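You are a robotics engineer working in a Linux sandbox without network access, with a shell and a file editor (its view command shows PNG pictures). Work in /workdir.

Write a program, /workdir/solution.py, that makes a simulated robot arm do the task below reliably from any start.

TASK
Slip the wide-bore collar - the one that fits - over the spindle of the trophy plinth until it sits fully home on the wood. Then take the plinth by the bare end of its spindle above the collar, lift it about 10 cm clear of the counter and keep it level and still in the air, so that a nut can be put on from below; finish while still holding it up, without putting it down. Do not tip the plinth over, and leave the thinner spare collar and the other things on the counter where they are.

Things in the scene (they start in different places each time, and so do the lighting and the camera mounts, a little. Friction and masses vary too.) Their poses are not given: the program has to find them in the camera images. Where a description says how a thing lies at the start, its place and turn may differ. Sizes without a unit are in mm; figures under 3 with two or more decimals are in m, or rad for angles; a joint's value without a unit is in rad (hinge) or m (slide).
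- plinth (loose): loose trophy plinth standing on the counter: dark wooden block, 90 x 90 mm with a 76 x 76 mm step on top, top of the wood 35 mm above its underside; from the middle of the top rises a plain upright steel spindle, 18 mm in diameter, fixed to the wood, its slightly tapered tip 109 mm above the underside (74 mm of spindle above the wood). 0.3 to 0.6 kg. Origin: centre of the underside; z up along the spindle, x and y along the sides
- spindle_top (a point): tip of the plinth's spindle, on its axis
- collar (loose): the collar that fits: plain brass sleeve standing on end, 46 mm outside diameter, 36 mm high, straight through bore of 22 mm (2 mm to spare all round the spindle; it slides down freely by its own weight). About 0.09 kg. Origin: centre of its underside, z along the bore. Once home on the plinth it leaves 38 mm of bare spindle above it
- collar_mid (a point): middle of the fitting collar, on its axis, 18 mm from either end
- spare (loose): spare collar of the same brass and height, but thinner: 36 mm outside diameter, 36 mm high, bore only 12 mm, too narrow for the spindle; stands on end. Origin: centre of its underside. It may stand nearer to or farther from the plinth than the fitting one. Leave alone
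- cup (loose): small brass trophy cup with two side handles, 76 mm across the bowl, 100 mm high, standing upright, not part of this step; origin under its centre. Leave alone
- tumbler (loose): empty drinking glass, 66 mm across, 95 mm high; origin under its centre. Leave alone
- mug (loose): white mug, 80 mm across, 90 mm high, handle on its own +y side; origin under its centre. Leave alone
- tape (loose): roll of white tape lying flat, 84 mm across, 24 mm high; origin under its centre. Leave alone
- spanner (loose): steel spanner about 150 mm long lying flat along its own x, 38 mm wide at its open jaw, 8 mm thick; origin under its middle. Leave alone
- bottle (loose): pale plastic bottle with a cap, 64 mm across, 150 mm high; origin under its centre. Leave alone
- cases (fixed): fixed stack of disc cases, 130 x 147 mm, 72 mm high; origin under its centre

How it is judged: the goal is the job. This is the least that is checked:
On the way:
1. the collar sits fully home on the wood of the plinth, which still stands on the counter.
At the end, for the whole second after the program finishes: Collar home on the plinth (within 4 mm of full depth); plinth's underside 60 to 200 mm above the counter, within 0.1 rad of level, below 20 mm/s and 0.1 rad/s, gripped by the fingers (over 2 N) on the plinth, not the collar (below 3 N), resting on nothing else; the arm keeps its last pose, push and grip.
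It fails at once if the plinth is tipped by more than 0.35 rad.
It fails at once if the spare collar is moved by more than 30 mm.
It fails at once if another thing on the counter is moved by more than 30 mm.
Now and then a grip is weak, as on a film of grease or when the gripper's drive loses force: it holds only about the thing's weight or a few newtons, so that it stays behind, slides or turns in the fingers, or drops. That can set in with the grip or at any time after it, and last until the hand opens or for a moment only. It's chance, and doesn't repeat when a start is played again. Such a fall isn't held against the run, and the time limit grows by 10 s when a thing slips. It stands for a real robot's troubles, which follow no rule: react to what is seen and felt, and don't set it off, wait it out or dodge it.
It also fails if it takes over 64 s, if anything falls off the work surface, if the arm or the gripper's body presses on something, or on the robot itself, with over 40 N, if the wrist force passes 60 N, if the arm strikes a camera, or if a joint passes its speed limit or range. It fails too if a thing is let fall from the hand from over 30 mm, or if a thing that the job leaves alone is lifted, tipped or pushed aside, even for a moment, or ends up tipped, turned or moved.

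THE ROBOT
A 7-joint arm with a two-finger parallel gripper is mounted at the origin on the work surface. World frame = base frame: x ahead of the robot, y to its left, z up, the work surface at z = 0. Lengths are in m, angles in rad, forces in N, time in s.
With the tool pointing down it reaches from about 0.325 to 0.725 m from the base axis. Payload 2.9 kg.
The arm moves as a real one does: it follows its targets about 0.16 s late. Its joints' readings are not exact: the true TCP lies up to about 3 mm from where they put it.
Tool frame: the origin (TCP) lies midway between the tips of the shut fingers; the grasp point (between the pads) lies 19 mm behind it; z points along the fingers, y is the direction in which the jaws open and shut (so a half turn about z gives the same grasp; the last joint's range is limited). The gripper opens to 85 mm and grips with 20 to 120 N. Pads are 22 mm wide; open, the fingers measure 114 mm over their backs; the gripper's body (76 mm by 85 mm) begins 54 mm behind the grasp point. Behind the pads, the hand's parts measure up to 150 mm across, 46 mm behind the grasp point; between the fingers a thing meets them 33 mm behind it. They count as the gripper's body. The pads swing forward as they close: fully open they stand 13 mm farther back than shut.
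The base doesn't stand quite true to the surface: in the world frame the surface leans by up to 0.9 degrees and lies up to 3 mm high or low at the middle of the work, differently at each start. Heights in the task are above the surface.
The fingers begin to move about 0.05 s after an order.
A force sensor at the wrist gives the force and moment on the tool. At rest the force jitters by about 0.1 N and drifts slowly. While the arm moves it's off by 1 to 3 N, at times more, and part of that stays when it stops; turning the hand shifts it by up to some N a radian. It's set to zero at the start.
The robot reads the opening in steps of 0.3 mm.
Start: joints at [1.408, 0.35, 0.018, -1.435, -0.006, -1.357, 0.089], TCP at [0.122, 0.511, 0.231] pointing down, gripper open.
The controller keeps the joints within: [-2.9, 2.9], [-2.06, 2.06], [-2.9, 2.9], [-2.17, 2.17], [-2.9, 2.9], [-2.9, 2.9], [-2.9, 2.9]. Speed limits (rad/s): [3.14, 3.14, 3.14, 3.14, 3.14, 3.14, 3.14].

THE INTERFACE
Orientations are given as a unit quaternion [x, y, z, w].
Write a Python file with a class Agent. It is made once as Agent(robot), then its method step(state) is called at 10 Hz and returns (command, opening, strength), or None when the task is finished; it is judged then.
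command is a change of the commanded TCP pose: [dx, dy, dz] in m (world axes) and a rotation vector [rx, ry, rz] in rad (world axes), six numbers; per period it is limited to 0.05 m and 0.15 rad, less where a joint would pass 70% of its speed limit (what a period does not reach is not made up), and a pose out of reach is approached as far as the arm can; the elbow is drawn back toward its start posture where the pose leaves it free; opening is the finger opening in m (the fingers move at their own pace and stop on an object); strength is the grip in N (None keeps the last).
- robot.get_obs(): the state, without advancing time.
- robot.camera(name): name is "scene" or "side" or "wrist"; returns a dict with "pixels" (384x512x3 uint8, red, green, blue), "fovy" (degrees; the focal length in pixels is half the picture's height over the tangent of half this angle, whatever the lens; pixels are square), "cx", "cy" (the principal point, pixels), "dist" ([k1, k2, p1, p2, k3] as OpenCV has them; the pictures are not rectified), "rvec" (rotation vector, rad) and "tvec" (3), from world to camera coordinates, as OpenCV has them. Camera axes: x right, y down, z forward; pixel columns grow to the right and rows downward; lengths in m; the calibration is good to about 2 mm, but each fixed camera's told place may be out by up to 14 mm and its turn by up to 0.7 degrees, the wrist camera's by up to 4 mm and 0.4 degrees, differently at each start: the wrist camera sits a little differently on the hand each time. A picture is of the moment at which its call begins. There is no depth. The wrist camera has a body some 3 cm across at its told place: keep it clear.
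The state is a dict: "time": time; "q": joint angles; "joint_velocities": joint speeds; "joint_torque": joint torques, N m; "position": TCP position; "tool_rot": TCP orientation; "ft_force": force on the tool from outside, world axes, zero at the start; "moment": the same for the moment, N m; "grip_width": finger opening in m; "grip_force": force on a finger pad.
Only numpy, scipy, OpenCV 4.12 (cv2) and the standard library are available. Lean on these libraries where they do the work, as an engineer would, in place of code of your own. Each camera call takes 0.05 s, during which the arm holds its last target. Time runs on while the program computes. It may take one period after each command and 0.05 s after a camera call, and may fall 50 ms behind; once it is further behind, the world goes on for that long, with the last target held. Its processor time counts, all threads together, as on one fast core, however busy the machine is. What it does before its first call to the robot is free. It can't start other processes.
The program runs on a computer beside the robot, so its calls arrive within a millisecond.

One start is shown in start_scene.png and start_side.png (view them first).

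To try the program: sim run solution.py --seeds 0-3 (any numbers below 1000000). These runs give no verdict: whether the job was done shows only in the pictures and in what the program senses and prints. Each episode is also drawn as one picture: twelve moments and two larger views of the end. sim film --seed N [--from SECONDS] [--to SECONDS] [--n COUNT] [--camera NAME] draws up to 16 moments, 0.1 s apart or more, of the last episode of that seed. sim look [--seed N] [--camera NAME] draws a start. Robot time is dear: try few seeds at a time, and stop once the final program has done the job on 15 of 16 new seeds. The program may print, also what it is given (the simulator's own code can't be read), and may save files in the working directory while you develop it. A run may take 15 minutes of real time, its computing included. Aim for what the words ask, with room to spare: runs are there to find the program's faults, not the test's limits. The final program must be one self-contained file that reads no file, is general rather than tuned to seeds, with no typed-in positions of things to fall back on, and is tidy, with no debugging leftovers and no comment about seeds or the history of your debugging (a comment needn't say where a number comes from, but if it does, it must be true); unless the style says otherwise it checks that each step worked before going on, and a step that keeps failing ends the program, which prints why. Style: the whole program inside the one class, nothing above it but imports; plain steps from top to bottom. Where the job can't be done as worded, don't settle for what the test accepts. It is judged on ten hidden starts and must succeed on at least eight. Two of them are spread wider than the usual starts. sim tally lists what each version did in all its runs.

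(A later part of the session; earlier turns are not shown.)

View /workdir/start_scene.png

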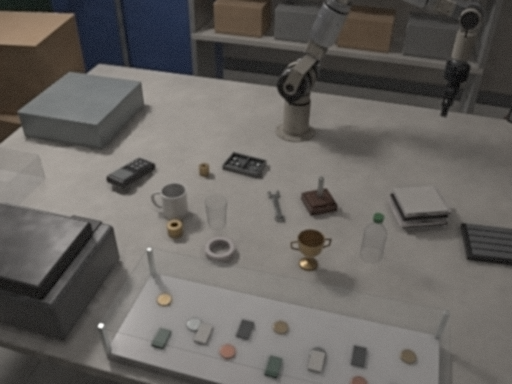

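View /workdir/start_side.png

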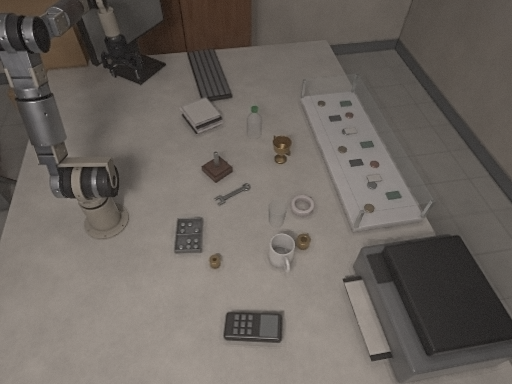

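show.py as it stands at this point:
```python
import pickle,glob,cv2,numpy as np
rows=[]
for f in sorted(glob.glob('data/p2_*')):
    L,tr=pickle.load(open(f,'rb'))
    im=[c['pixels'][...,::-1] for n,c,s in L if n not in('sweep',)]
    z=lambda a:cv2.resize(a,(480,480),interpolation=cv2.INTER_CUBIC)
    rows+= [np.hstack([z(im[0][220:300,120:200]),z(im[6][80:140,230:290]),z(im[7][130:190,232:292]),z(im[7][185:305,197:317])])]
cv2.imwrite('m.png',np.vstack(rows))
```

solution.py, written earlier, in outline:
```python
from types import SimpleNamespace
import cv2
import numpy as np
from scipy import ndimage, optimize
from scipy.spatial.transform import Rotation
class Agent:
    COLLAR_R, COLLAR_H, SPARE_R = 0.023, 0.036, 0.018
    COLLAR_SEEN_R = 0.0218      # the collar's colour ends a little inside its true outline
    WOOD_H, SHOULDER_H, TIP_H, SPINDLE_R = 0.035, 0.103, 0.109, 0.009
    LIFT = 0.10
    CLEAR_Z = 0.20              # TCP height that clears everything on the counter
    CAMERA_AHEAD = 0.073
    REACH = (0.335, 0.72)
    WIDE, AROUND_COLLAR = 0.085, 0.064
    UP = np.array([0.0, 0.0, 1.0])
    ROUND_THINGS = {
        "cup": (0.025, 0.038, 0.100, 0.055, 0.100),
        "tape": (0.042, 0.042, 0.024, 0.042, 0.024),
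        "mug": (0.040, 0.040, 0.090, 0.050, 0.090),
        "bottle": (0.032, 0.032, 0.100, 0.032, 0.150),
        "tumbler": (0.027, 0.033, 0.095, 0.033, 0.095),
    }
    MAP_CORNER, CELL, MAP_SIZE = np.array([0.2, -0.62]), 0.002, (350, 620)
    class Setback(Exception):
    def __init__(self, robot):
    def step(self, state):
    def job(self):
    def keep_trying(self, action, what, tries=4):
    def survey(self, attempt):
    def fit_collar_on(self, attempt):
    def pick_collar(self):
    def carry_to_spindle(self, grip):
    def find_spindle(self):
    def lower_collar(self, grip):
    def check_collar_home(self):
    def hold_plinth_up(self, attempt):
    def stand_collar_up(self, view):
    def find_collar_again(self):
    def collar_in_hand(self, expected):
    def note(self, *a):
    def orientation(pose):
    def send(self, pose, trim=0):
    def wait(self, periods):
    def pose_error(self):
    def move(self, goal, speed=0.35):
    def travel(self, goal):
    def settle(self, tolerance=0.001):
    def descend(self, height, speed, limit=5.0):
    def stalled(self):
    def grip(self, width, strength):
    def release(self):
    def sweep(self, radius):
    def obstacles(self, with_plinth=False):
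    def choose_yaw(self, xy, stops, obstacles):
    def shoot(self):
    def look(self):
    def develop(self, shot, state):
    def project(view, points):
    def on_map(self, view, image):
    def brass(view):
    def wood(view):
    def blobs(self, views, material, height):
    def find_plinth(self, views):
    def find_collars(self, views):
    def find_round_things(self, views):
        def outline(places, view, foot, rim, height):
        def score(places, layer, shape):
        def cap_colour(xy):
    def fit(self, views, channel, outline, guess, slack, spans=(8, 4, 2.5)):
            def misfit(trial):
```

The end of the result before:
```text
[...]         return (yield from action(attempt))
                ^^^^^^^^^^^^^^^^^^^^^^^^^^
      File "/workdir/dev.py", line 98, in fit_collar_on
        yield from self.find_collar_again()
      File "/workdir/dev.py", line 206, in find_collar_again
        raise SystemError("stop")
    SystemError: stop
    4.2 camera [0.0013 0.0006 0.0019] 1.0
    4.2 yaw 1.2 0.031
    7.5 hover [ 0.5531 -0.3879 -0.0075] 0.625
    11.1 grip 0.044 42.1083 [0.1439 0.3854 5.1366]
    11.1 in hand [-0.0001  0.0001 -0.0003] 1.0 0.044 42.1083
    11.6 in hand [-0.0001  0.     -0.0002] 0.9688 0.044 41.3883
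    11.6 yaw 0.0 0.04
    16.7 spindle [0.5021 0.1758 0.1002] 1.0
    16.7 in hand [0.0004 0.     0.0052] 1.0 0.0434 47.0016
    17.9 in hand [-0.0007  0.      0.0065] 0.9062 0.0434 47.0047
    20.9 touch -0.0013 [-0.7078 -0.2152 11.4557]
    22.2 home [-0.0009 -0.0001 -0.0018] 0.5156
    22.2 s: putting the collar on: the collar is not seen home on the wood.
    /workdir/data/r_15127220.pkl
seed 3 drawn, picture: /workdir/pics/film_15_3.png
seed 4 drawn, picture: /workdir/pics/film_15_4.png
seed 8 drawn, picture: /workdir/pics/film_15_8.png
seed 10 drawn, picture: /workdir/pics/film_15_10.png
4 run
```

```bash
cd /workdir; cat > show.py <<'E'
import pickle,glob,cv2,numpy as np,sys
rows=[]
for f in sys.argv[1:]:
    L=pickle.load(open(f,'rb'))[0][9:]
    im=[cv2.putText(c['pixels'][40:340,130:390,::-1].copy(),'%d %.1f'%(i+9,s['time']),(5,15),0,.5,(0,0,255)) for i,(c,s) in enumerate(L) if s['position'][2]<.3]
    im+=[im[0]*0]*(-len(im)%8)
    rows+=[np.hstack(im[i:i+8]) for i in range(0,len(im),8)]
cv2.imwrite('m.png',np.vstack(rows))
E
python3 show.py data/r_15135901.pkl data/r_15131539.pkl data/r_15127220.pkl
```

View /workdir/m.png

View /workdir/pics/film_15_10.png

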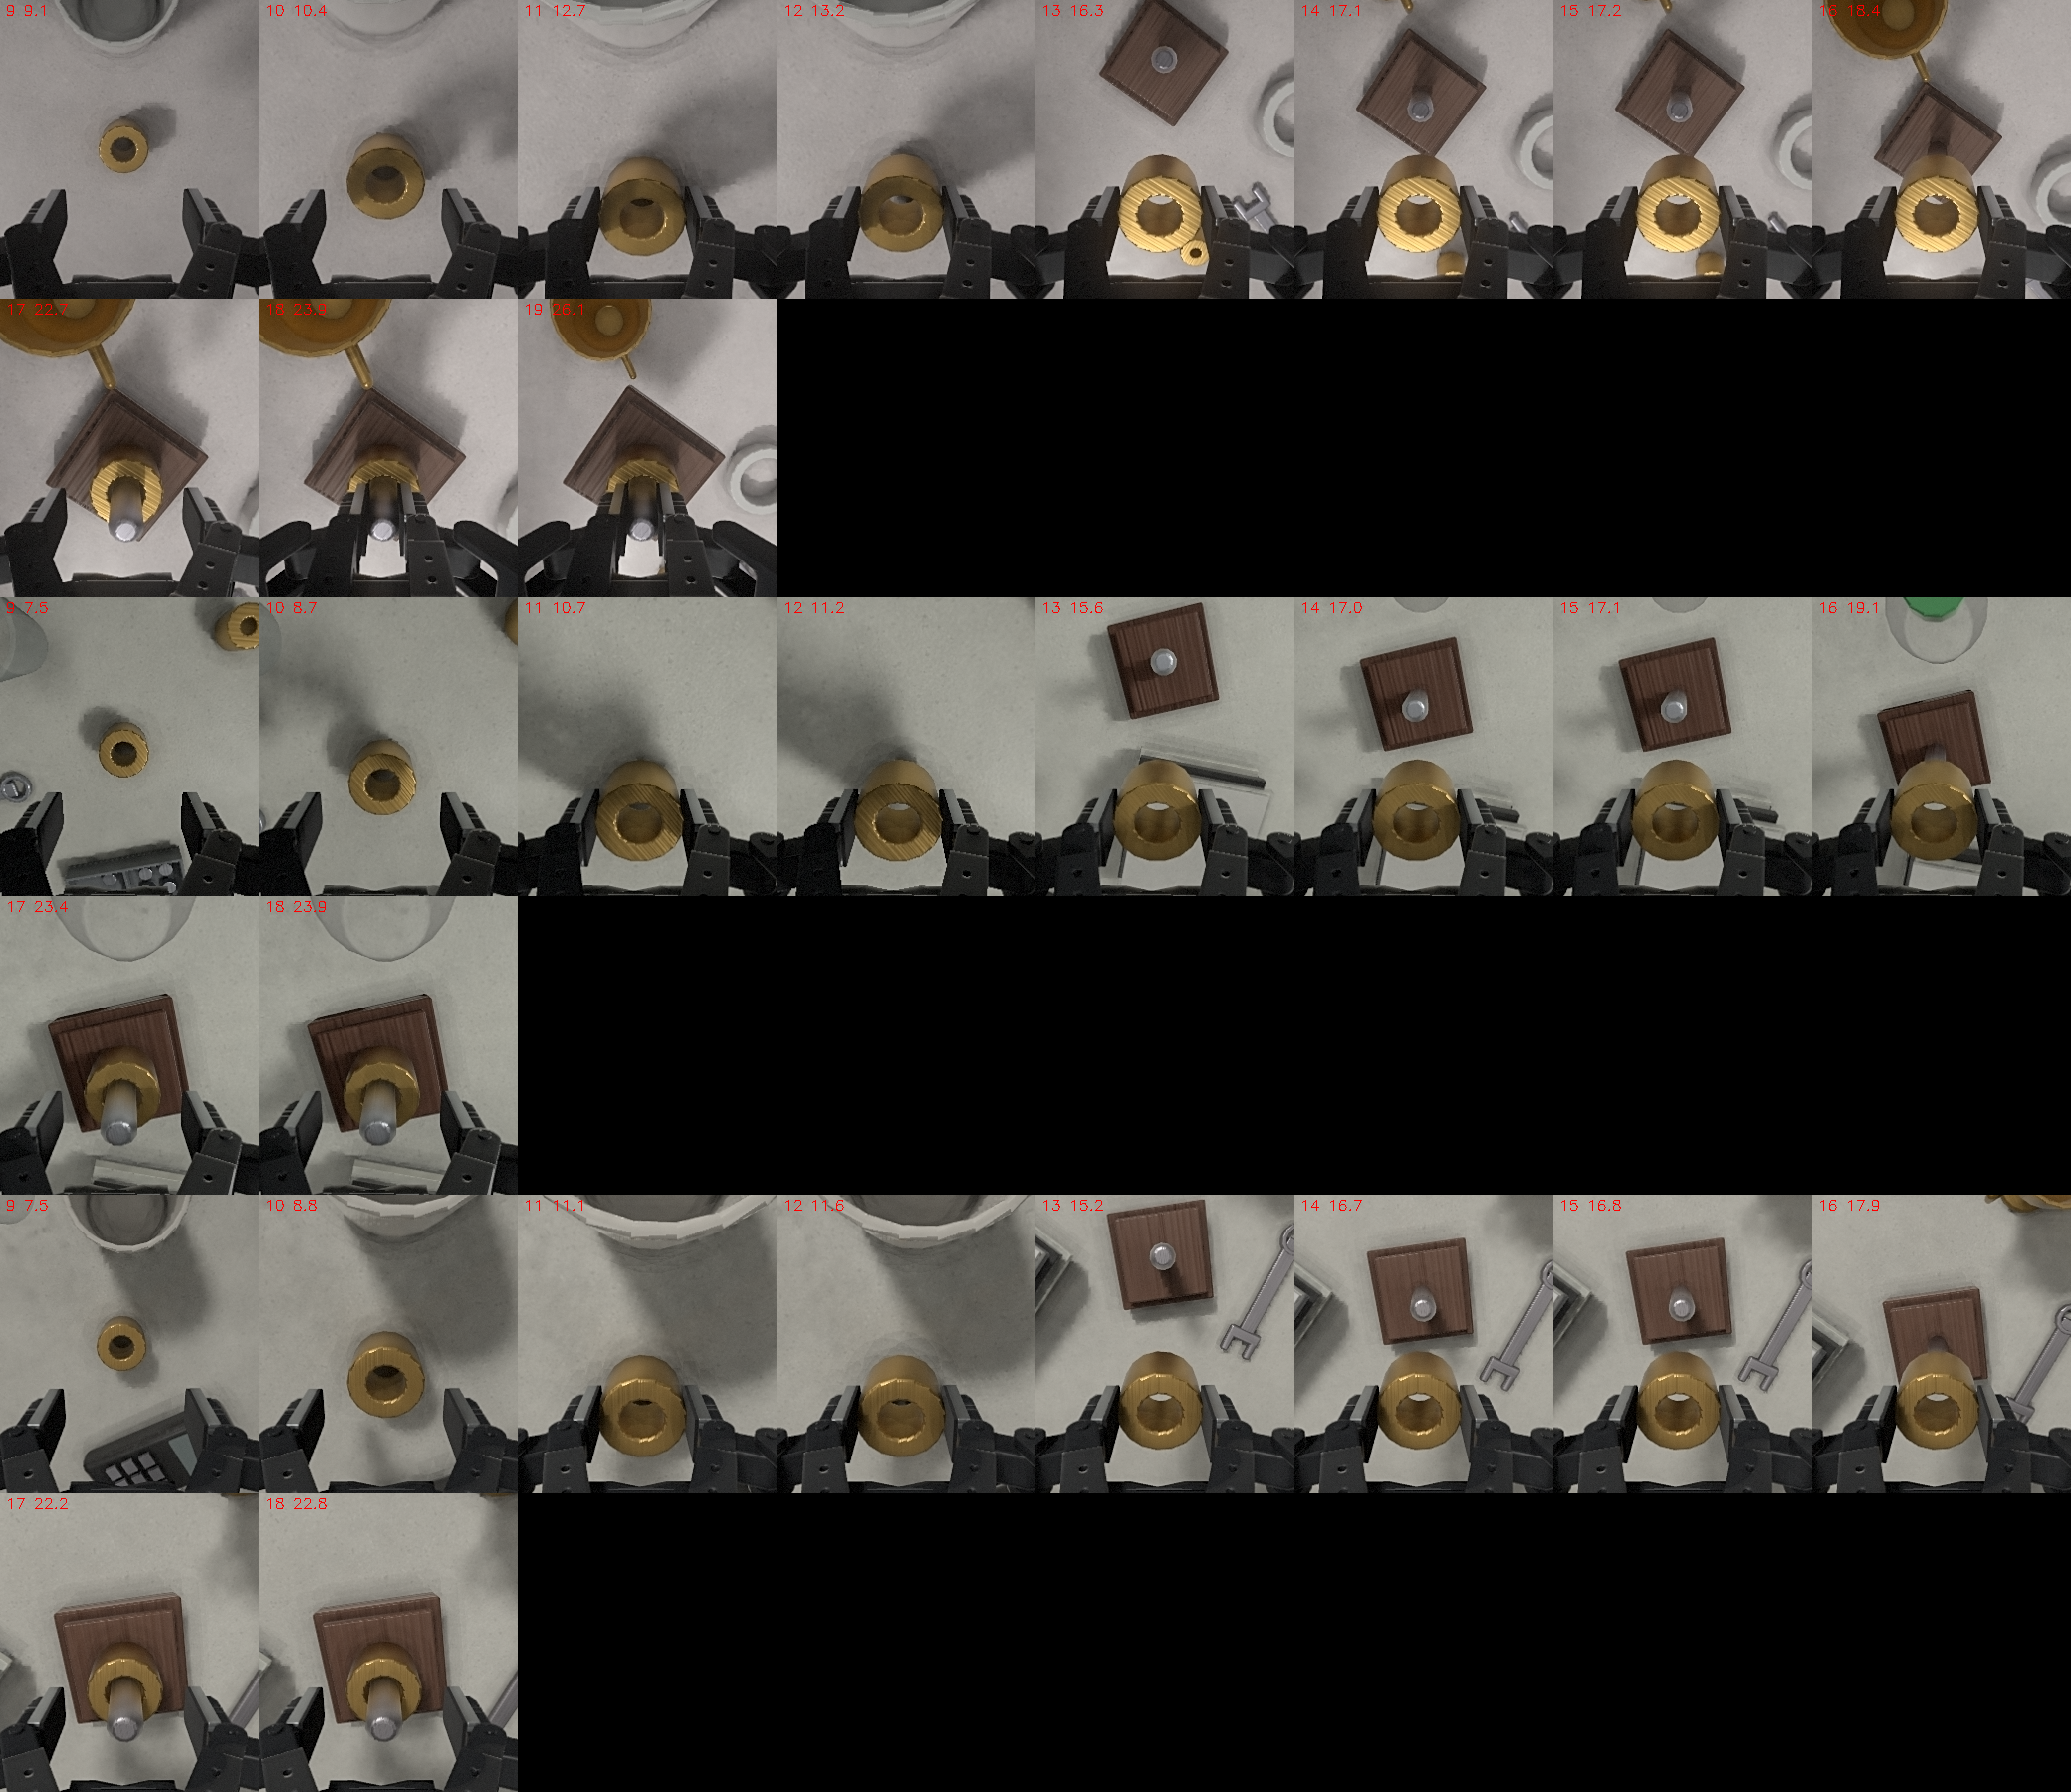

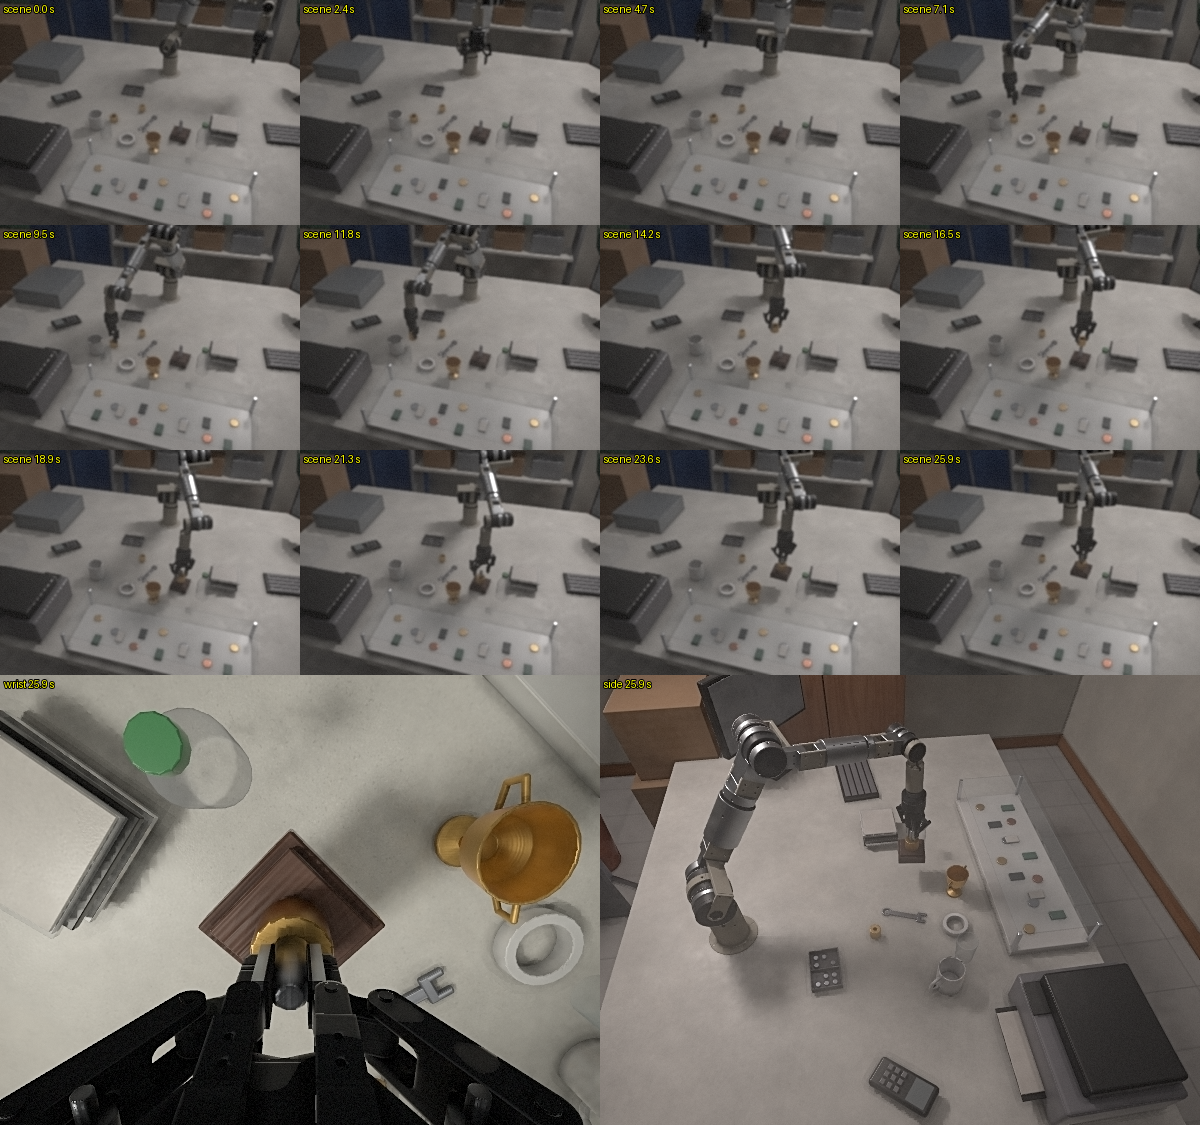

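```bash
cd /workdir; cat > tr.py <<'E'
import pickle,sys,numpy as np
np.set_printoptions(suppress=True,linewidth=200,precision=4)
tr=pickle.load(open(sys.argv[1],'rb'))[1]
for s,p,o in tr:
    if float(sys.argv[2])<=s['time']<=float(sys.argv[3]): print(round(s['time'],2),(s['position']*1e3).round(1),((s['position']-p[:3])*1e3).round(1),s['ft_force'].round(1),round(o,4),round(s['grip_width'],4),round(s['grip_force'],1))
E
python3 tr.py data/r_15135901.pkl 11.8 13.3; echo; python3 tr.py data/r_15127220.pkl 11.5 21.5; python3 tr.py data/r_15130858.pkl 21.2 25.5
cat > dev5.py <<'E'
import pickle,glob,cv2,numpy as np,time
np.set_printoptions(suppress=True,linewidth=200,precision=1)
from solution import Agent
class Rb:
    def get_obs(s): return st0
for f in sorted(glob.glob('data/r_*')):
    L,tr,th,col,sp,sh=pickle.load(open(f,'rb')); st0=L[0][1]
    a=Agent(Rb()); a.camera_shift=sh
    V=[a.develop(*x) for x in L[9:18]]
    for v in V: v.lin=v.yellow*(3*v.grey+.15); v.sq=v.yellow*np.sqrt(3*v.grey+.15)*1.7; v.y3=v.yellow*3
    print(f)
    c,_=a.fit_collar([V[2]],V[2].tcp,a.UP)
    for ch in('warm','lin','sq','y3'):
        ol=lambda c,view:a.cylinder_outline(c,a.UP,.0218,.036,view.eye)
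        out=[]
        for u,g in (([V[0]],c),([V[1]],c),(V[:2],c),([V[2]],c),([V[6]],V[6].tcp),([V[7]],V[7].tcp),([V[8]],sp-[0,0,.05])):
            r,q=a.fit(u,ch,ol,g+[.001,.001,.002],np.full(3,.02),(6,3,2.5)); out+=[(r-g)*1e3,round(float(q),2)]
        print(ch.ljust(5),*out)
E
python3 dev5.py
```

```text
11.8 [ 625.6 -337.    16.6] [ 0.9  1.8 -0.5] [0.7 0.2 0.8] 0.064 0.0639 0.0
11.9 [ 625.3 -337.1   16.3] [ 0.6  1.7 -0.8] [ 0.5 -0.   0.8] 0.064 0.0639 0.0
12.0 [ 624.9 -338.    16.4] [ 0.2  0.8 -0.7] [ 0.7 -0.   0.8] 0.064 0.0639 0.0
12.1 [ 624.4 -338.8   16.4] [-0.3 -0.  -0.7] [ 0.6 -0.   0.7] 0.052 0.0639 0.0
12.2 [ 624.2 -339.2   16.4] [-0.5 -0.3 -0.7] [0.7 0.3 0.6] 0.045 0.0582 0.0
12.3 [ 624.1 -339.5   16.4] [-0.6 -0.6 -0.7] [1.  0.5 5.5] 0.038 0.0463 7.7
12.4 [ 624.1 -339.5   16.6] [-0.6 -0.7 -0.5] [0.8 0.9 5.8] 0 0.0457 21.3
12.5 [ 624.4 -339.6   16.7] [-0.3 -0.8 -0.5] [0.9 0.4 5.5] 0 0.0448 41.3
12.6 [ 624.2 -339.7   16.2] [-0.5 -0.8 -0.9] [0.7 0.5 0.1] 0 0.0466 5.5
12.7 [ 624.1 -339.9   16.3] [-0.6 -1.  -3.7] [0.6 0.2 1. ] 0 0.0469 2.0
12.85 [ 624.1 -339.9   16.3] [ -0.6  -1.  -10.8] [0.5 0.3 1. ] 0 0.0469 2.0
12.95 [ 623.8 -339.9   16.3] [ -1.   -1.  -17.9] [ 0.8 -0.1  0.9] 0 0.0469 1.9
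13.05 [ 620.6 -338.7   16.6] [ -4.1   0.1 -20.5] [0.2 0.3 0.2] 0 0.0469 1.8
13.15 [ 619.6 -339.    22.4] [ -5.1  -0.1 -14.7] [ 0.  -0.3 -0.5] 0 0.0448 41.6
13.25 [ 621.5 -339.5   29.6] [ -3.2  -0.7 -12.1] [0.5 0.3 0.3] 0 0.0448 41.6

11.5 [ 557.  -382.3   18.5] [ -3.8   1.9 -13.6] [-0.4  0.1 -1.6] 0 0.044 41.4
11.6 [ 558.3 -383.1   25.1] [ -2.5   1.1 -11.8] [ 0.2 -0.1 -1. ] 0 0.044 41.4
11.75 [ 559.2 -383.8   29.9] [ -1.6   0.4 -20.8] [ 0.1 -0.2 -1.9] 0 0.044 41.4
11.85 [ 559.2 -383.8   34.4] [ -1.5   0.4 -36.9] [ 0.2  0.  -2.5] 0 0.044 41.4
11.95 [ 559.5 -384.    45. ] [ -1.2   0.2 -50.6] [ 0.7  0.4 -2.3] 0 0.044 41.4
12.05 [ 560.  -384.3   62.3] [ -0.7  -0.2 -57.6] [ 0.1 -0.6 -2. ] 0 0.044 41.4
12.15 [ 560.4 -384.6   83.8] [ -0.4  -0.4 -56.6] [ 0.1 -0.4 -1.2] 0 0.044 41.4
12.25 [ 560.6 -384.8  106.9] [ -0.1  -0.7 -47.3] [-0.1 -0.1 -0. ] 0 0.044 41.4
12.35 [ 560.8 -384.9  128.3] [  0.1  -0.8 -30.7] [ 0.2 -0.  -0.7] 0 0.044 41.4
12.45 [ 560.8 -384.9  144.6] [  0.5  -2.9 -14.4] [ 0.5 -0.3 -0.8] 0 0.044 41.4
12.55 [ 560.4 -384.6  153.6] [ 1.7 -8.9 -5.4] [ 0.1 -0.4 -0.5] 0 0.044 41.4
12.65 [ 559.6 -383.7  157.1] [  3.5 -18.4  -1.9] [-0.  -0.4 -1.9] 0 0.044 41.3
12.75 [ 557.5 -381.7  160.3] [  4.9 -30.7   1.3] [ 0.  -0.8 -0.7] 0 0.0445 7.0
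12.85 [ 552.8 -376.5  159.8] [  4.6 -43.5   0.8] [-0.6 -1.8 -1.7] 0 0.0434 46.9
12.95 [ 551.  -362.9  159.9] [  8.  -51.4   0.9] [ 1.3  0.1 -1.2] 0 0.0434 47.0
13.05 [ 548.  -346.1  160.2] [ 11.  -59.2   1.2] [ 0.4 -0.6 -1.3] 0 0.0434 47.0
13.15 [ 543.5 -326.8  160.4] [ 13.2 -67.1   1.4] [ 0.8 -0.9 -1.5] 0 0.0434 47.0
13.25 [ 538.5 -303.8  160.7] [ 15.4 -73.5   1.7] [-0.6 -1.  -1.5] 0 0.0434 47.0
13.35 [ 532.8 -277.9  160.9] [ 17.4 -78.9   1.9] [ 0.  -1.2 -0. ] 0 0.0434 47.0
13.45 [ 526.4 -249.6  161.1] [ 19.  -83.2   2.1] [ 0.5 -0.7 -1. ] 0 0.0434 47.0
13.55 [ 519.5 -219.1  161.3] [ 20.3 -86.2   2.3] [-0.8 -1.1 -2.4] 0 0.0434 47.0
13.65 [ 512.2 -187.2  161.4] [ 21.3 -87.9   2.4] [ 0.8 -0.5 -1.6] 0 0.0434 47.0
13.75 [ 504.7 -154.1  161.6] [ 21.9 -88.1   2.6] [-0.5 -1.4  0.1] 0 0.0434 47.0
13.85 [ 497.  -120.   161.6] [ 22.2 -86.7   2.6] [-0.1 -1.5 -1.7] 0 0.0434 47.0
13.95 [489.1 -85.3 161.7] [ 22.  -83.3   2.7] [-0.3 -0.4 -1.1] 0 0.0434 47.0
14.05 [481.1 -52.3 161.8] [ 21.3 -79.7   2.8] [-1.9  0.3 -0.3] 0 0.0434 47.0
14.15 [473.3 -20.3 161.8] [ 20.1 -75.    2.8] [-1.1 -0.1 -0.7] 0 0.0434 47.0
14.25 [465.8  10.4 161.7] [ 18.6 -68.9   2.7] [-0.4 -0.  -1.7] 0 0.0434 47.0
14.35 [458.6  39.1 161.5] [ 16.6 -61.6   2.5] [ 0.6  0.1 -1.6] 0 0.0434 47.0
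14.45 [452.   65.3 161.5] [ 14.4 -53.4   2.5] [-0.3  1.  -1.5] 0 0.0434 47.0
14.55 [446.1  88.1 161.4] [ 12.1 -45.    2.4] [-0.2  0.1 -1.3] 0 0.0434 47.0
14.65 [441.1 107.7 161.4] [  9.7 -35.7   2.4] [ 0.2 -0.6 -1. ] 0 0.0434 47.0
14.75 [436.9 123.9 161.4] [  7.  -25.9   2.4] [-0.1  1.  -1.1] 0 0.0434 47.0
14.85 [433.5 136.2 161.4] [  4.1 -15.7   2.4] [-0.4 -0.5 -0.8] 0 0.0434 47.0
14.95 [430.9 144.4 161.4] [ 1.5 -7.5  2.4] [-0.   0.2 -1.3] 0 0.0434 47.0
15.05 [429.3 149.9 161.5] [-0.1 -2.   2.5] [-0.5 -0.6 -1.4] 0 0.0434 47.0
15.15 [428.5 151.4 160.7] [-0.9 -0.5  1.7] [ 0.2 -0.2 -1. ] 0 0.0434 47.0
15.25 [428.  150.9 159.5] [-4.3 -1.9  1.5] [-0.  -0.3 -1. ] 0 0.0434 47.0
15.4 [427.9 150.2 158.1] [-12.2  -5.    2.5] [-0.2 -0.2 -1.4] 0 0.0434 47.0
15.5 [431.  151.1 157.5] [-18.7  -7.1   5.1] [ 0.2 -0.2 -1. ] 0 0.0434 47.0
15.6 [436.7 153.5 155.8] [-20.8  -7.1   5.9] [-0.2  0.  -1.6] 0 0.0434 47.0
15.7 [444.5 156.3 153.3] [-15.9  -5.2   4.3] [ 1.  -0.5 -1.4] 0 0.0434 47.0
15.8 [451.9 158.9 150.7] [-8.5 -2.6  1.7] [ 0.7 -0.2 -1.4] 0 0.0434 47.0
15.9 [456.9 159.7 149.2] [-3.5 -1.8  0.2] [ 0.  -0.  -1.5] 0 0.0434 47.0
16.0 [459.5 158.9 148.7] [-0.9 -2.6 -0.3] [ 0.5 -0.4 -1.3] 0 0.0434 47.0
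16.1 [460.9 157.5 148.7] [ 0.5 -4.1 -0.3] [ 0.3 -0.7 -1.7] 0 0.0434 47.0
16.2 [460.7 159.4 148.7] [ 0.3 -2.1 -0.3] [ 0.1 -0.2 -1.2] 0 0.0434 47.0
16.3 [460.5 162.1 148.8] [ 0.1  0.6 -0.2] [ 0.1 -0.2 -0.8] 0 0.0434 47.0
16.4 [460.3 163.7 148.8] [-0.1  2.1 -0.2] [-0.1 -0.4 -1.1] 0 0.0434 47.0
16.5 [459.9 164.  148.8] [-0.5  2.4 -0.2] [-0.1 -0.2 -1.2] 0 0.0434 47.0
16.6 [459.7 163.3 148.9] [-0.7  1.8 -0.1] [-0.1 -0.1 -1.4] 0 0.0434 47.0
16.7 [459.7 162.9 148.9] [-4.7 -0.   0.8] [-0.1 -0.3 -1.1] 0 0.0434 47.0
16.9 [460.  162.9 148.9] [-14.7  -3.6   3.2] [-0.3 -0.1 -1.3] 0 0.0434 47.0
17.0 [462.7 163.9 148.3] [-24.8  -7.    5.6] [-0.2 -0.5 -1. ] 0 0.0434 47.0
17.1 [469.4 167.  146.5] [-28.5  -7.4   6.2] [ 0.   0.2 -0.8] 0 0.0434 47.0
17.2 [479.6 171.  144. ] [-22.2  -4.7   4.6] [ 0.3  0.3 -1.3] 0 0.0434 47.0
17.3 [490.4 174.6 141.4] [-11.3  -1.1   2. ] [ 1.8  0.2 -2.4] 0 0.0434 47.0
17.4 [496.9 175.7 139.9] [-4.9 -0.   0.6] [ 0.3 -0.3 -1.6] 0 0.0434 47.0
17.5 [499.4 176.6 139.4] [-2.4  0.9  0. ] [ 0.2 -0.2 -1.5] 0 0.0434 47.0
17.6 [500.4 177.  139.3] [-1.4  1.3 -0. ] [ 0.2 -0.  -1.3] 0 0.0434 47.0
17.7 [500.8 177.2 139.3] [-1.   1.5 -0.1] [ 0.4 -0.  -1.2] 0 0.0434 47.0
17.8 [501.3 176.9 139.3] [-0.5  1.2 -0.1] [ 0.2  0.  -1. ] 0 0.0434 47.0
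17.9 [501.9 175.7 139.4] [ 0.1 -0.   2.5] [ 0.1 -0.4 -1.3] 0 0.0434 47.0
18.05 [502.  175.3 139.2] [ 0.2 -0.4  4.8] [ 0.1 -0.2 -1.1] 0 0.0434 47.0
18.15 [501.9 175.3 138.3] [ 0.2 -0.4  6.4] [ 0.1 -0.7 -1. ] 0 0.0434 47.0
18.25 [503.4 176.  137.1] [1.7 0.3 7.7] [ 0.5 -0.3 -1.1] 0 0.0434 47.0
18.35 [504.  176.3 135.1] [2.3 0.6 8.2] [ 0.5  0.1 -0.8] 0 0.0434 47.0
18.45 [503.1 175.9 131.9] [1.4 0.2 7.5] [ 0.3 -0.1 -1.2] 0 0.0434 47.0
18.55 [502.1 175.9 128.9] [0.3 0.2 7. ] [ 0.6 -0.  -1.4] 0 0.0434 47.0
18.65 [501.4 175.9 126. ] [-0.4  0.2  6.7] [ 0.2  0.1 -1.2] 0 0.0434 47.0
18.75 [501.1 175.8 123.4] [-0.7  0.1  6. ] [-0.  -0.  -1.4] 0 0.0434 47.0
18.85 [500.9 175.8 120.8] [-0.9  0.1  9.5] [ 0.  -0.1 -1.2] 0 0.0434 47.0
18.95 [501.1 175.8 118.2] [-0.7  0.1 12.8] [ 0.4 -0.  -0.8] 0 0.0434 47.0
19.05 [501.2 175.8 113.7] [-0.6  0.1 14.3] [ 0.2 -0.1 -1. ] 0 0.0434 47.0
19.15 [501.2 175.7 108.2] [-0.6  0.  14.8] [ 0.3 -0.1 -1.4] 0 0.0434 47.0
19.25 [501.3 175.7 102.3] [-0.5  0.  14.9] [ 0.1 -0.5 -0.6] 0 0.0434 47.0
19.35 [501.4 175.7  96.4] [-0.4 -0.  15. ] [-0.1 -0.5 -0.9] 0 0.0434 47.0
19.45 [501.5 175.7  90.4] [-0.3  0.  15. ] [-0.1 -0.2 -1.1] 0 0.0434 47.0
19.55 [501.6 175.7  84.4] [-0.2 -0.  15. ] [ 0.9 -0.1 -1.2] 0 0.0434 47.0
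19.65 [501.7 175.7  78.4] [-0.1 -0.  11. ] [ 0.5 -0.1 -0.7] 0 0.0434 47.0
19.75 [501.6 175.7  72.8] [-0.2 -0.   6.9] [ 0.2 -0.3 -1. ] 0 0.0434 47.0
19.85 [501.6 175.7  69.3] [-0.1 -0.   4.9] [ 0.5 -0.3 -1.3] 0 0.0434 47.0
19.95 [501.8 175.7  67.1] [-0.   0.   4.2] [-0.1  0.  -1. ] 0 0.0434 47.0
20.05 [501.8 175.7  65.3] [ 0.1 -0.   3.9] [ 0.   0.1 -1. ] 0 0.0434 47.0
20.15 [501.9 175.7  63.7] [ 0.1 -0.   3.8] [-0.1 -0.4 -1.3] 0 0.0434 47.0
20.25 [501.8 175.7  62.2] [ 0.  -0.   3.8] [ 0.  -0.4 -1.2] 0 0.0434 47.0
20.35 [501.8 175.7  60.6] [ 0.  -0.   3.7] [-0.3 -0.  -1.3] 0 0.0434 47.0
20.45 [501.8 175.7  59.1] [-0.   0.   3.7] [-0.1 -0.3 -1.3] 0 0.0434 47.0
20.55 [501.8 175.7  57.6] [-0.   0.   3.7] [ 0.2 -0.3 -1.1] 0 0.0434 47.0
20.65 [501.8 175.7  56.1] [-0.   0.   3.7] [ 0.2 -0.2 -1.2] 0 0.0434 47.0
20.75 [501.8 175.7  54.6] [-0.   0.   3.7] [-0.1 -0.4 -1. ] 0 0.0434 47.0
20.85 [501.9 175.8  54.2] [0.1 0.  0. ] [-0.2  0.2  8.4] 0 0.0434 48.0
20.95 [501.9 175.8  54.1] [ 0.1  0.  -0.1] [-0.7 -0.2 11.5] 0.064 0.0434 48.4
21.05 [501.5 175.8  53.1] [-0.3  0.1 -1.1] [-0.1  0.3 -1.4] 0.064 0.0493 0.0
21.15 [501.9 175.8  53.2] [ 0.1  0.1 -1. ] [ 0.1 -0.1 -0.7] 0.064 0.0633 0.0
21.25 [502.1 175.6  53.2] [ 0.3 -0.1 -4.1] [-0.1 -0.4 -0.5] 0.064 0.0639 0.0
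21.35 [501.6 175.6  53.2] [ -0.3  -0.1 -11.5] [-0.1 -0.1 -0.7] 0.064 0.0639 0.0
21.45 [499.7 174.7  53.3] [ -2.4  -1.1 -18.9] [ 0.1  0.1 -0.3] 0.064 0.0639 0.0
21.2 [609.2 186.5  79. ] [0.1 0.1 0.5] [ 0.  -0.4 -0.2] 0.052 0.0639 0.0
21.35 [609.3 186.5  79.3] [ 0.2 -0.   0.7] [ 0.1 -0.4 -0.3] 0.04 0.0582 0.0
21.45 [609.4 186.4  79.3] [ 0.3 -0.   0.8] [ 0.1 -0.3 -0.4] 0.028 0.046 0.0
21.55 [609.4 186.4  79.4] [ 0.3 -0.   0.9] [ 0.2 -0.4 -0.4] 0.021 0.0342 0.0
21.65 [609.5 186.5  79.5] [0.3 0.  1. ] [ 0.1 -0.4 -0.3] 0.014 0.0223 0.0
21.75 [609.3 186.6  79.6] [0.2 0.2 1.1] [-0.1  0.6 -1.4] 0.007 0.0172 21.9
21.85 [609.4 186.5  79.6] [0.2 0.  1.1] [ 0.4 -0.4  0. ] 0 0.0172 22.3
21.95 [609.4 186.5  79.9] [ 0.3 -0.   1.3] [-0.1 -0.5  1. ] 0 0.0154 78.9
22.05 [609.4 186.5  79.9] [0.3 0.  1.4] [ 0.  -0.7  0.9] 0 0.0154 78.9
22.15 [609.3 186.5  79.9] [0.2 0.  1.4] [ 0.3 -0.4  0.7] 0 0.0154 78.9
22.25 [609.3 186.5  79.9] [ 0.2 -0.   1.4] [ 0.3 -0.4  0.7] 0 0.0154 78.9
22.35 [609.3 186.5  79.9] [ 0.2 -0.   0.1] [ 0.3 -0.3  0.6] 0 0.0154 78.9
22.5 [609.3 186.4  79.9] [ 0.1 -0.1 -3.6] [ 0.4 -0.3  0.4] 0 0.0154 78.9
22.6 [609.2 186.5  80. ] [ 0.1  0.1 -9.4] [ 0.1  0.  -2.2] 0 0.0154 78.4
22.7 [608.4 186.2  80.6] [ -0.8  -0.2 -16.8] [ 0.4 -0.4 -6.7] 0 0.0154 78.1
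22.8 [608.  185.9  85.2] [ -1.1  -0.6 -21.7] [ 0.1 -0.3 -6.2] 0 0.0154 78.1
22.9 [609.  185.8  93.3] [ -0.2  -0.6 -24.1] [ 0.1 -0.2 -5.7] 0 0.0154 78.1
23.0 [609.2 185.8 102.7] [  0.1  -0.6 -25.8] [ 0.5 -0.  -5.6] 0 0.0154 78.1
23.1 [609.4 185.6 113. ] [  0.3  -0.8 -26.6] [ 0.3 -0.8 -5.2] 0 0.0154 78.1
23.2 [609.2 186.8 123.8] [  0.1   0.4 -26.4] [ 0.2 -0.1 -5.8] 0 0.0154 78.1
23.3 [609.2 187.2 134.9] [  0.1   0.8 -24.8] [ 0.4 -0.4 -5. ] 0 0.0154 78.1
23.4 [609.3 187.  145.5] [  0.2   0.5 -22.1] [-0.2 -0.2 -5.5] 0 0.0154 78.1
23.5 [609.4 186.9 155.3] [  0.3   0.4 -18.3] [-0.1  0.4 -5.1] 0 0.0154 78.1
23.6 [609.3 186.8 163.8] [  0.2   0.4 -13.5] [ 0.4 -0.2 -5. ] 0 0.0154 78.1
23.7 [609.3 186.8 170.5] [ 0.2  0.4 -8. ] [ 0.5  0.5 -5.3] 0 0.0154 78.1
23.8 [609.3 186.9 175.2] [ 0.1  0.5 -3.3] [ 0.1  0.1 -5.3] 0 0.0154 78.1
23.9 [609.2 186.9 177.6] [ 0.   0.4 -0.9] [ 0.3 -0.1 -5.3] 0 0.0154 78.1
24.0 [609.1 186.9 178.6] [-0.   0.5  0.1] [ 0.1 -0.1 -5.4] 0 0.0154 78.1
24.1 [609.  187.  178.9] [-0.1  0.5  0.4] [ 0.1 -0.3 -5.4] 0 0.0154 78.1
24.2 [609.1 186.9 179. ] [-0.   0.4  0.5] [-0.2  0.1 -5.6] 0 0.0154 78.1
24.3 [609.3 186.5 179.2] [ 0.2 -0.   0.7] [ 0.3 -0.5 -5.3] 0 0.0154 78.1
24.4 [609.3 186.6 179.3] [0.2 0.1 0.8] [ 0.1 -0.1 -5.4] 0 0.0154 78.1
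24.5 [609.4 186.6 179.3] [0.3 0.1 0.8] [ 0.  -0.3 -5.4] 0 0.0154 78.1
24.6 [609.4 186.5 179.3] [0.3 0.  0.8] [ 0.1 -0.3 -5.4] 0 0.0154 78.1
data/r_15127220.pkl
warm  [ -6.7  -3.3 -18.5] 0.62 [0.7 0.2 1.3] 0.98 [0.8 0.4 1.5] 0.9 [-0. -0. -0.] 1.0 [ 0.4  0.1 -5.2] 1.0 [-0.6 -0.2 -6.5] 0.91 [-1.  -0.1 -1.9] 0.5
lin   [ -7.2  -3.3 -19.6] 0.7 [0.7 0.3 1.5] 0.97 [0.8 0.4 1.6] 0.9 [-0.   0.  -0.1] 0.95 [ 0.4  0.1 -5.2] 1.0 [-0.5 -0.2 -6.3] 1.0 [-0.3  0.2 -1. ] 0.41
sq    [1.3 0.9 3.2] 0.89 [0.6 0.1 1.2] 0.97 [0.8 0.3 1.5] 0.93 [-0.  -0.1 -0.2] 0.98 [ 0.2 -0.  -5.6] 1.0 [-1.  -0.5 -7.2] 0.92 [0.7 0.3 2.3] 0.67
y3    [1.3 0.8 3.3] 0.91 [0.6 0.1 1.1] 0.98 [0.8 0.3 1.5] 0.95 [-0.1 -0.2 -0.3] 0.94 [ 0.1 -0.1 -5.7] 0.98 [-1.4 -0.7 -7.8] 0.83 [1.  0.3 3.2] 0.67
data/r_15130858.pkl
warm  [ -5.2   7.4 -18.4] 0.73 [-0.1 -0.   0.9] 0.98 [-0.2  0.3  0.4] 0.85 [ 0. -0.  0.] 1.0 [0.4 0.4 2.7] 1.0 [0.1 0.2 2.1] 0.98 [0.3 0.4 0.3] 0.73
lin   [ -6.    8.3 -20.8] 0.58 [-0.2  0.   0.9] 0.95 [-0.2  0.4  0.4] 0.83 [-0.1  0.2 -0.4] 0.98 [0.4 0.4 2.6] 0.98 [-0.   0.1  1.9] 0.95 [0.7 0.6 0.8] 0.62
sq    [ -4.8   6.9 -15.2] 0.69 [-0.  -0.1  1.6] 0.95 [-0.1  0.1  1.3] 0.8 [ 0.2 -0.1  0.4] 0.94 [0.2 0.1 2.1] 0.88 [-0.3 -0.4  1.2] 0.84 [1.1 1.  2.1] 0.69
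y3    [ -4.6   6.6 -13.9] 0.72 [ 0.  -0.2  1.9] 0.95 [-0.   0.1  1.6] 0.8 [ 0.2 -0.2  0.6] 0.81 [0.1 0.  1.8] 0.84 [1.7 1.3 4.2] 0.73 [1.6 1.3 3. ] 0.69
data/r_15131539.pkl
warm  [0.5 0.1 2.5] 0.88 [0.1 0.1 1.1] 0.95 [0.1 0.1 1.3] 0.91 [ 0. -0.  0.] 0.97 [-0.2  0.1  0.8] 1.0 [-0.7  1.  -0.4] 0.95 [-0.9  1.8 -2.2] 0.53
lin   [ 0.8 -0.   3.6] 0.86 [0.3 0.  1.5] 0.95 [0.3 0.  1.7] 0.91 [ 0.1 -0.1  0.2] 0.98 [-0.2  0.2  0.7] 1.0 [-0.7  1.1 -0.5] 0.98 [-0.1  0.5 -0.1] 0.45
sq    [ 0.8 -0.   3.5] 0.88 [0.2 0.  1.2] 0.94 [0.3 0.  1.6] 0.91 [ 0.2 -0.1  0.2] 0.89 [-0.3  0.5 -0. ] 0.89 [-1.1  1.7 -1.6] 0.83 [1.2 0.2 2.3] 0.59
y3    [ 0.9 -0.   3.6] 0.88 [0.1 0.  1.1] 0.94 [0.3 0.  1.6] 0.91 [ 0.1 -0.  -0. ] 0.88 [-0.5  0.7 -0.5] 0.88 [ 1.3 -2.   3.5] 0.73 [ 1.8 -0.2  3.1] 0.56
data/r_15135901.pkl
warm  [ -4.7  -6.4 -21.8] 0.62 [0.6 0.7 1.1] 0.98 [0.6 0.8 1.2] 0.88 [0. 0. 0.] 1.0 [ 0.7  0.3 -1.7] 0.94 [ 0.2  0.  -2.4] 0.91 [-1.2 -0.2 -3.1] 0.67
lin   [ -5.7  -7.5 -25.6] 0.7 [0.5 0.5 0.8] 0.94 [0.5 0.6 0.7] 0.82 [-0.  -0.1 -0.2] 0.97 [ 0.4  0.2 -2.3] 0.94 [ 0.4 -0.  -2.5] 1.0 [-0.6 -0.1 -2.9] 0.42
sq    [ -4.   -5.6 -19.1] 0.7 [0.6 0.6 0.9] 0.98 [0.6 0.7 0.9] 0.87 [ 0.1  0.  -0.1] 0.89 [ 0.8  0.2 -1.1] 0.95 [ 0.5  0.2 -1.6] 0.89 [0.8 0.4 0.8] 0.69
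y3    [ -4.3  -6.2 -20.6] 0.67 [0.6 0.6 0.9] 0.98 [0.8 0.8 1.2] 0.88 [ 0.1  0.1 -0.1] 0.83 [ 0.9  0.2 -0.8] 0.91 [-0.2 -0.  -2.4] 0.8 [1.3 0.6 2. ] 0.7
```

```bash
cd /workdir; cat > kin.py <<'E'
import pickle,glob,numpy as np
from scipy.spatial.transform import Rotation as R
from scipy.optimize import least_squares
S=[s for f in glob.glob('data/r_*') for s,_,_ in pickle.load(open(f,'rb'))[1][::3]]
P=np.array([s['position'] for s in S]);Z=R.from_quat([s['tool_rot'] for s in S]).apply([0,0,1]);q=np.array([s['q'] for s in S])
def f(x): return np.linalg.norm(P-x[0]*Z-[0,0,x[1]],axis=1)-np.sqrt(x[2]+x[3]*np.cos(q[:,3]))
r=least_squares(f,[.3,.2,.3,.3]);print(r.x,np.abs(r.fun).max(),[np.sqrt(r.x[2]+r.x[3]*np.cos(a)) for a in(0,2.17)],q.min(0),q.max(0))
E
python3 kin.py
```

```text
[0.20861902 0.13171682 0.32878789 0.33751756] 0.016293789175451323 [np.float64(0.8162753495420269), np.float64(0.3720658894790299)] [-0.59352964  0.07513245 -0.57771687 -1.7881726  -0.13660265 -1.48211096
 -1.3943568 ] [ 1.41216442  0.94582986  0.30117927 -0.81416653  0.20086399 -0.87777943
  1.70053793]
```

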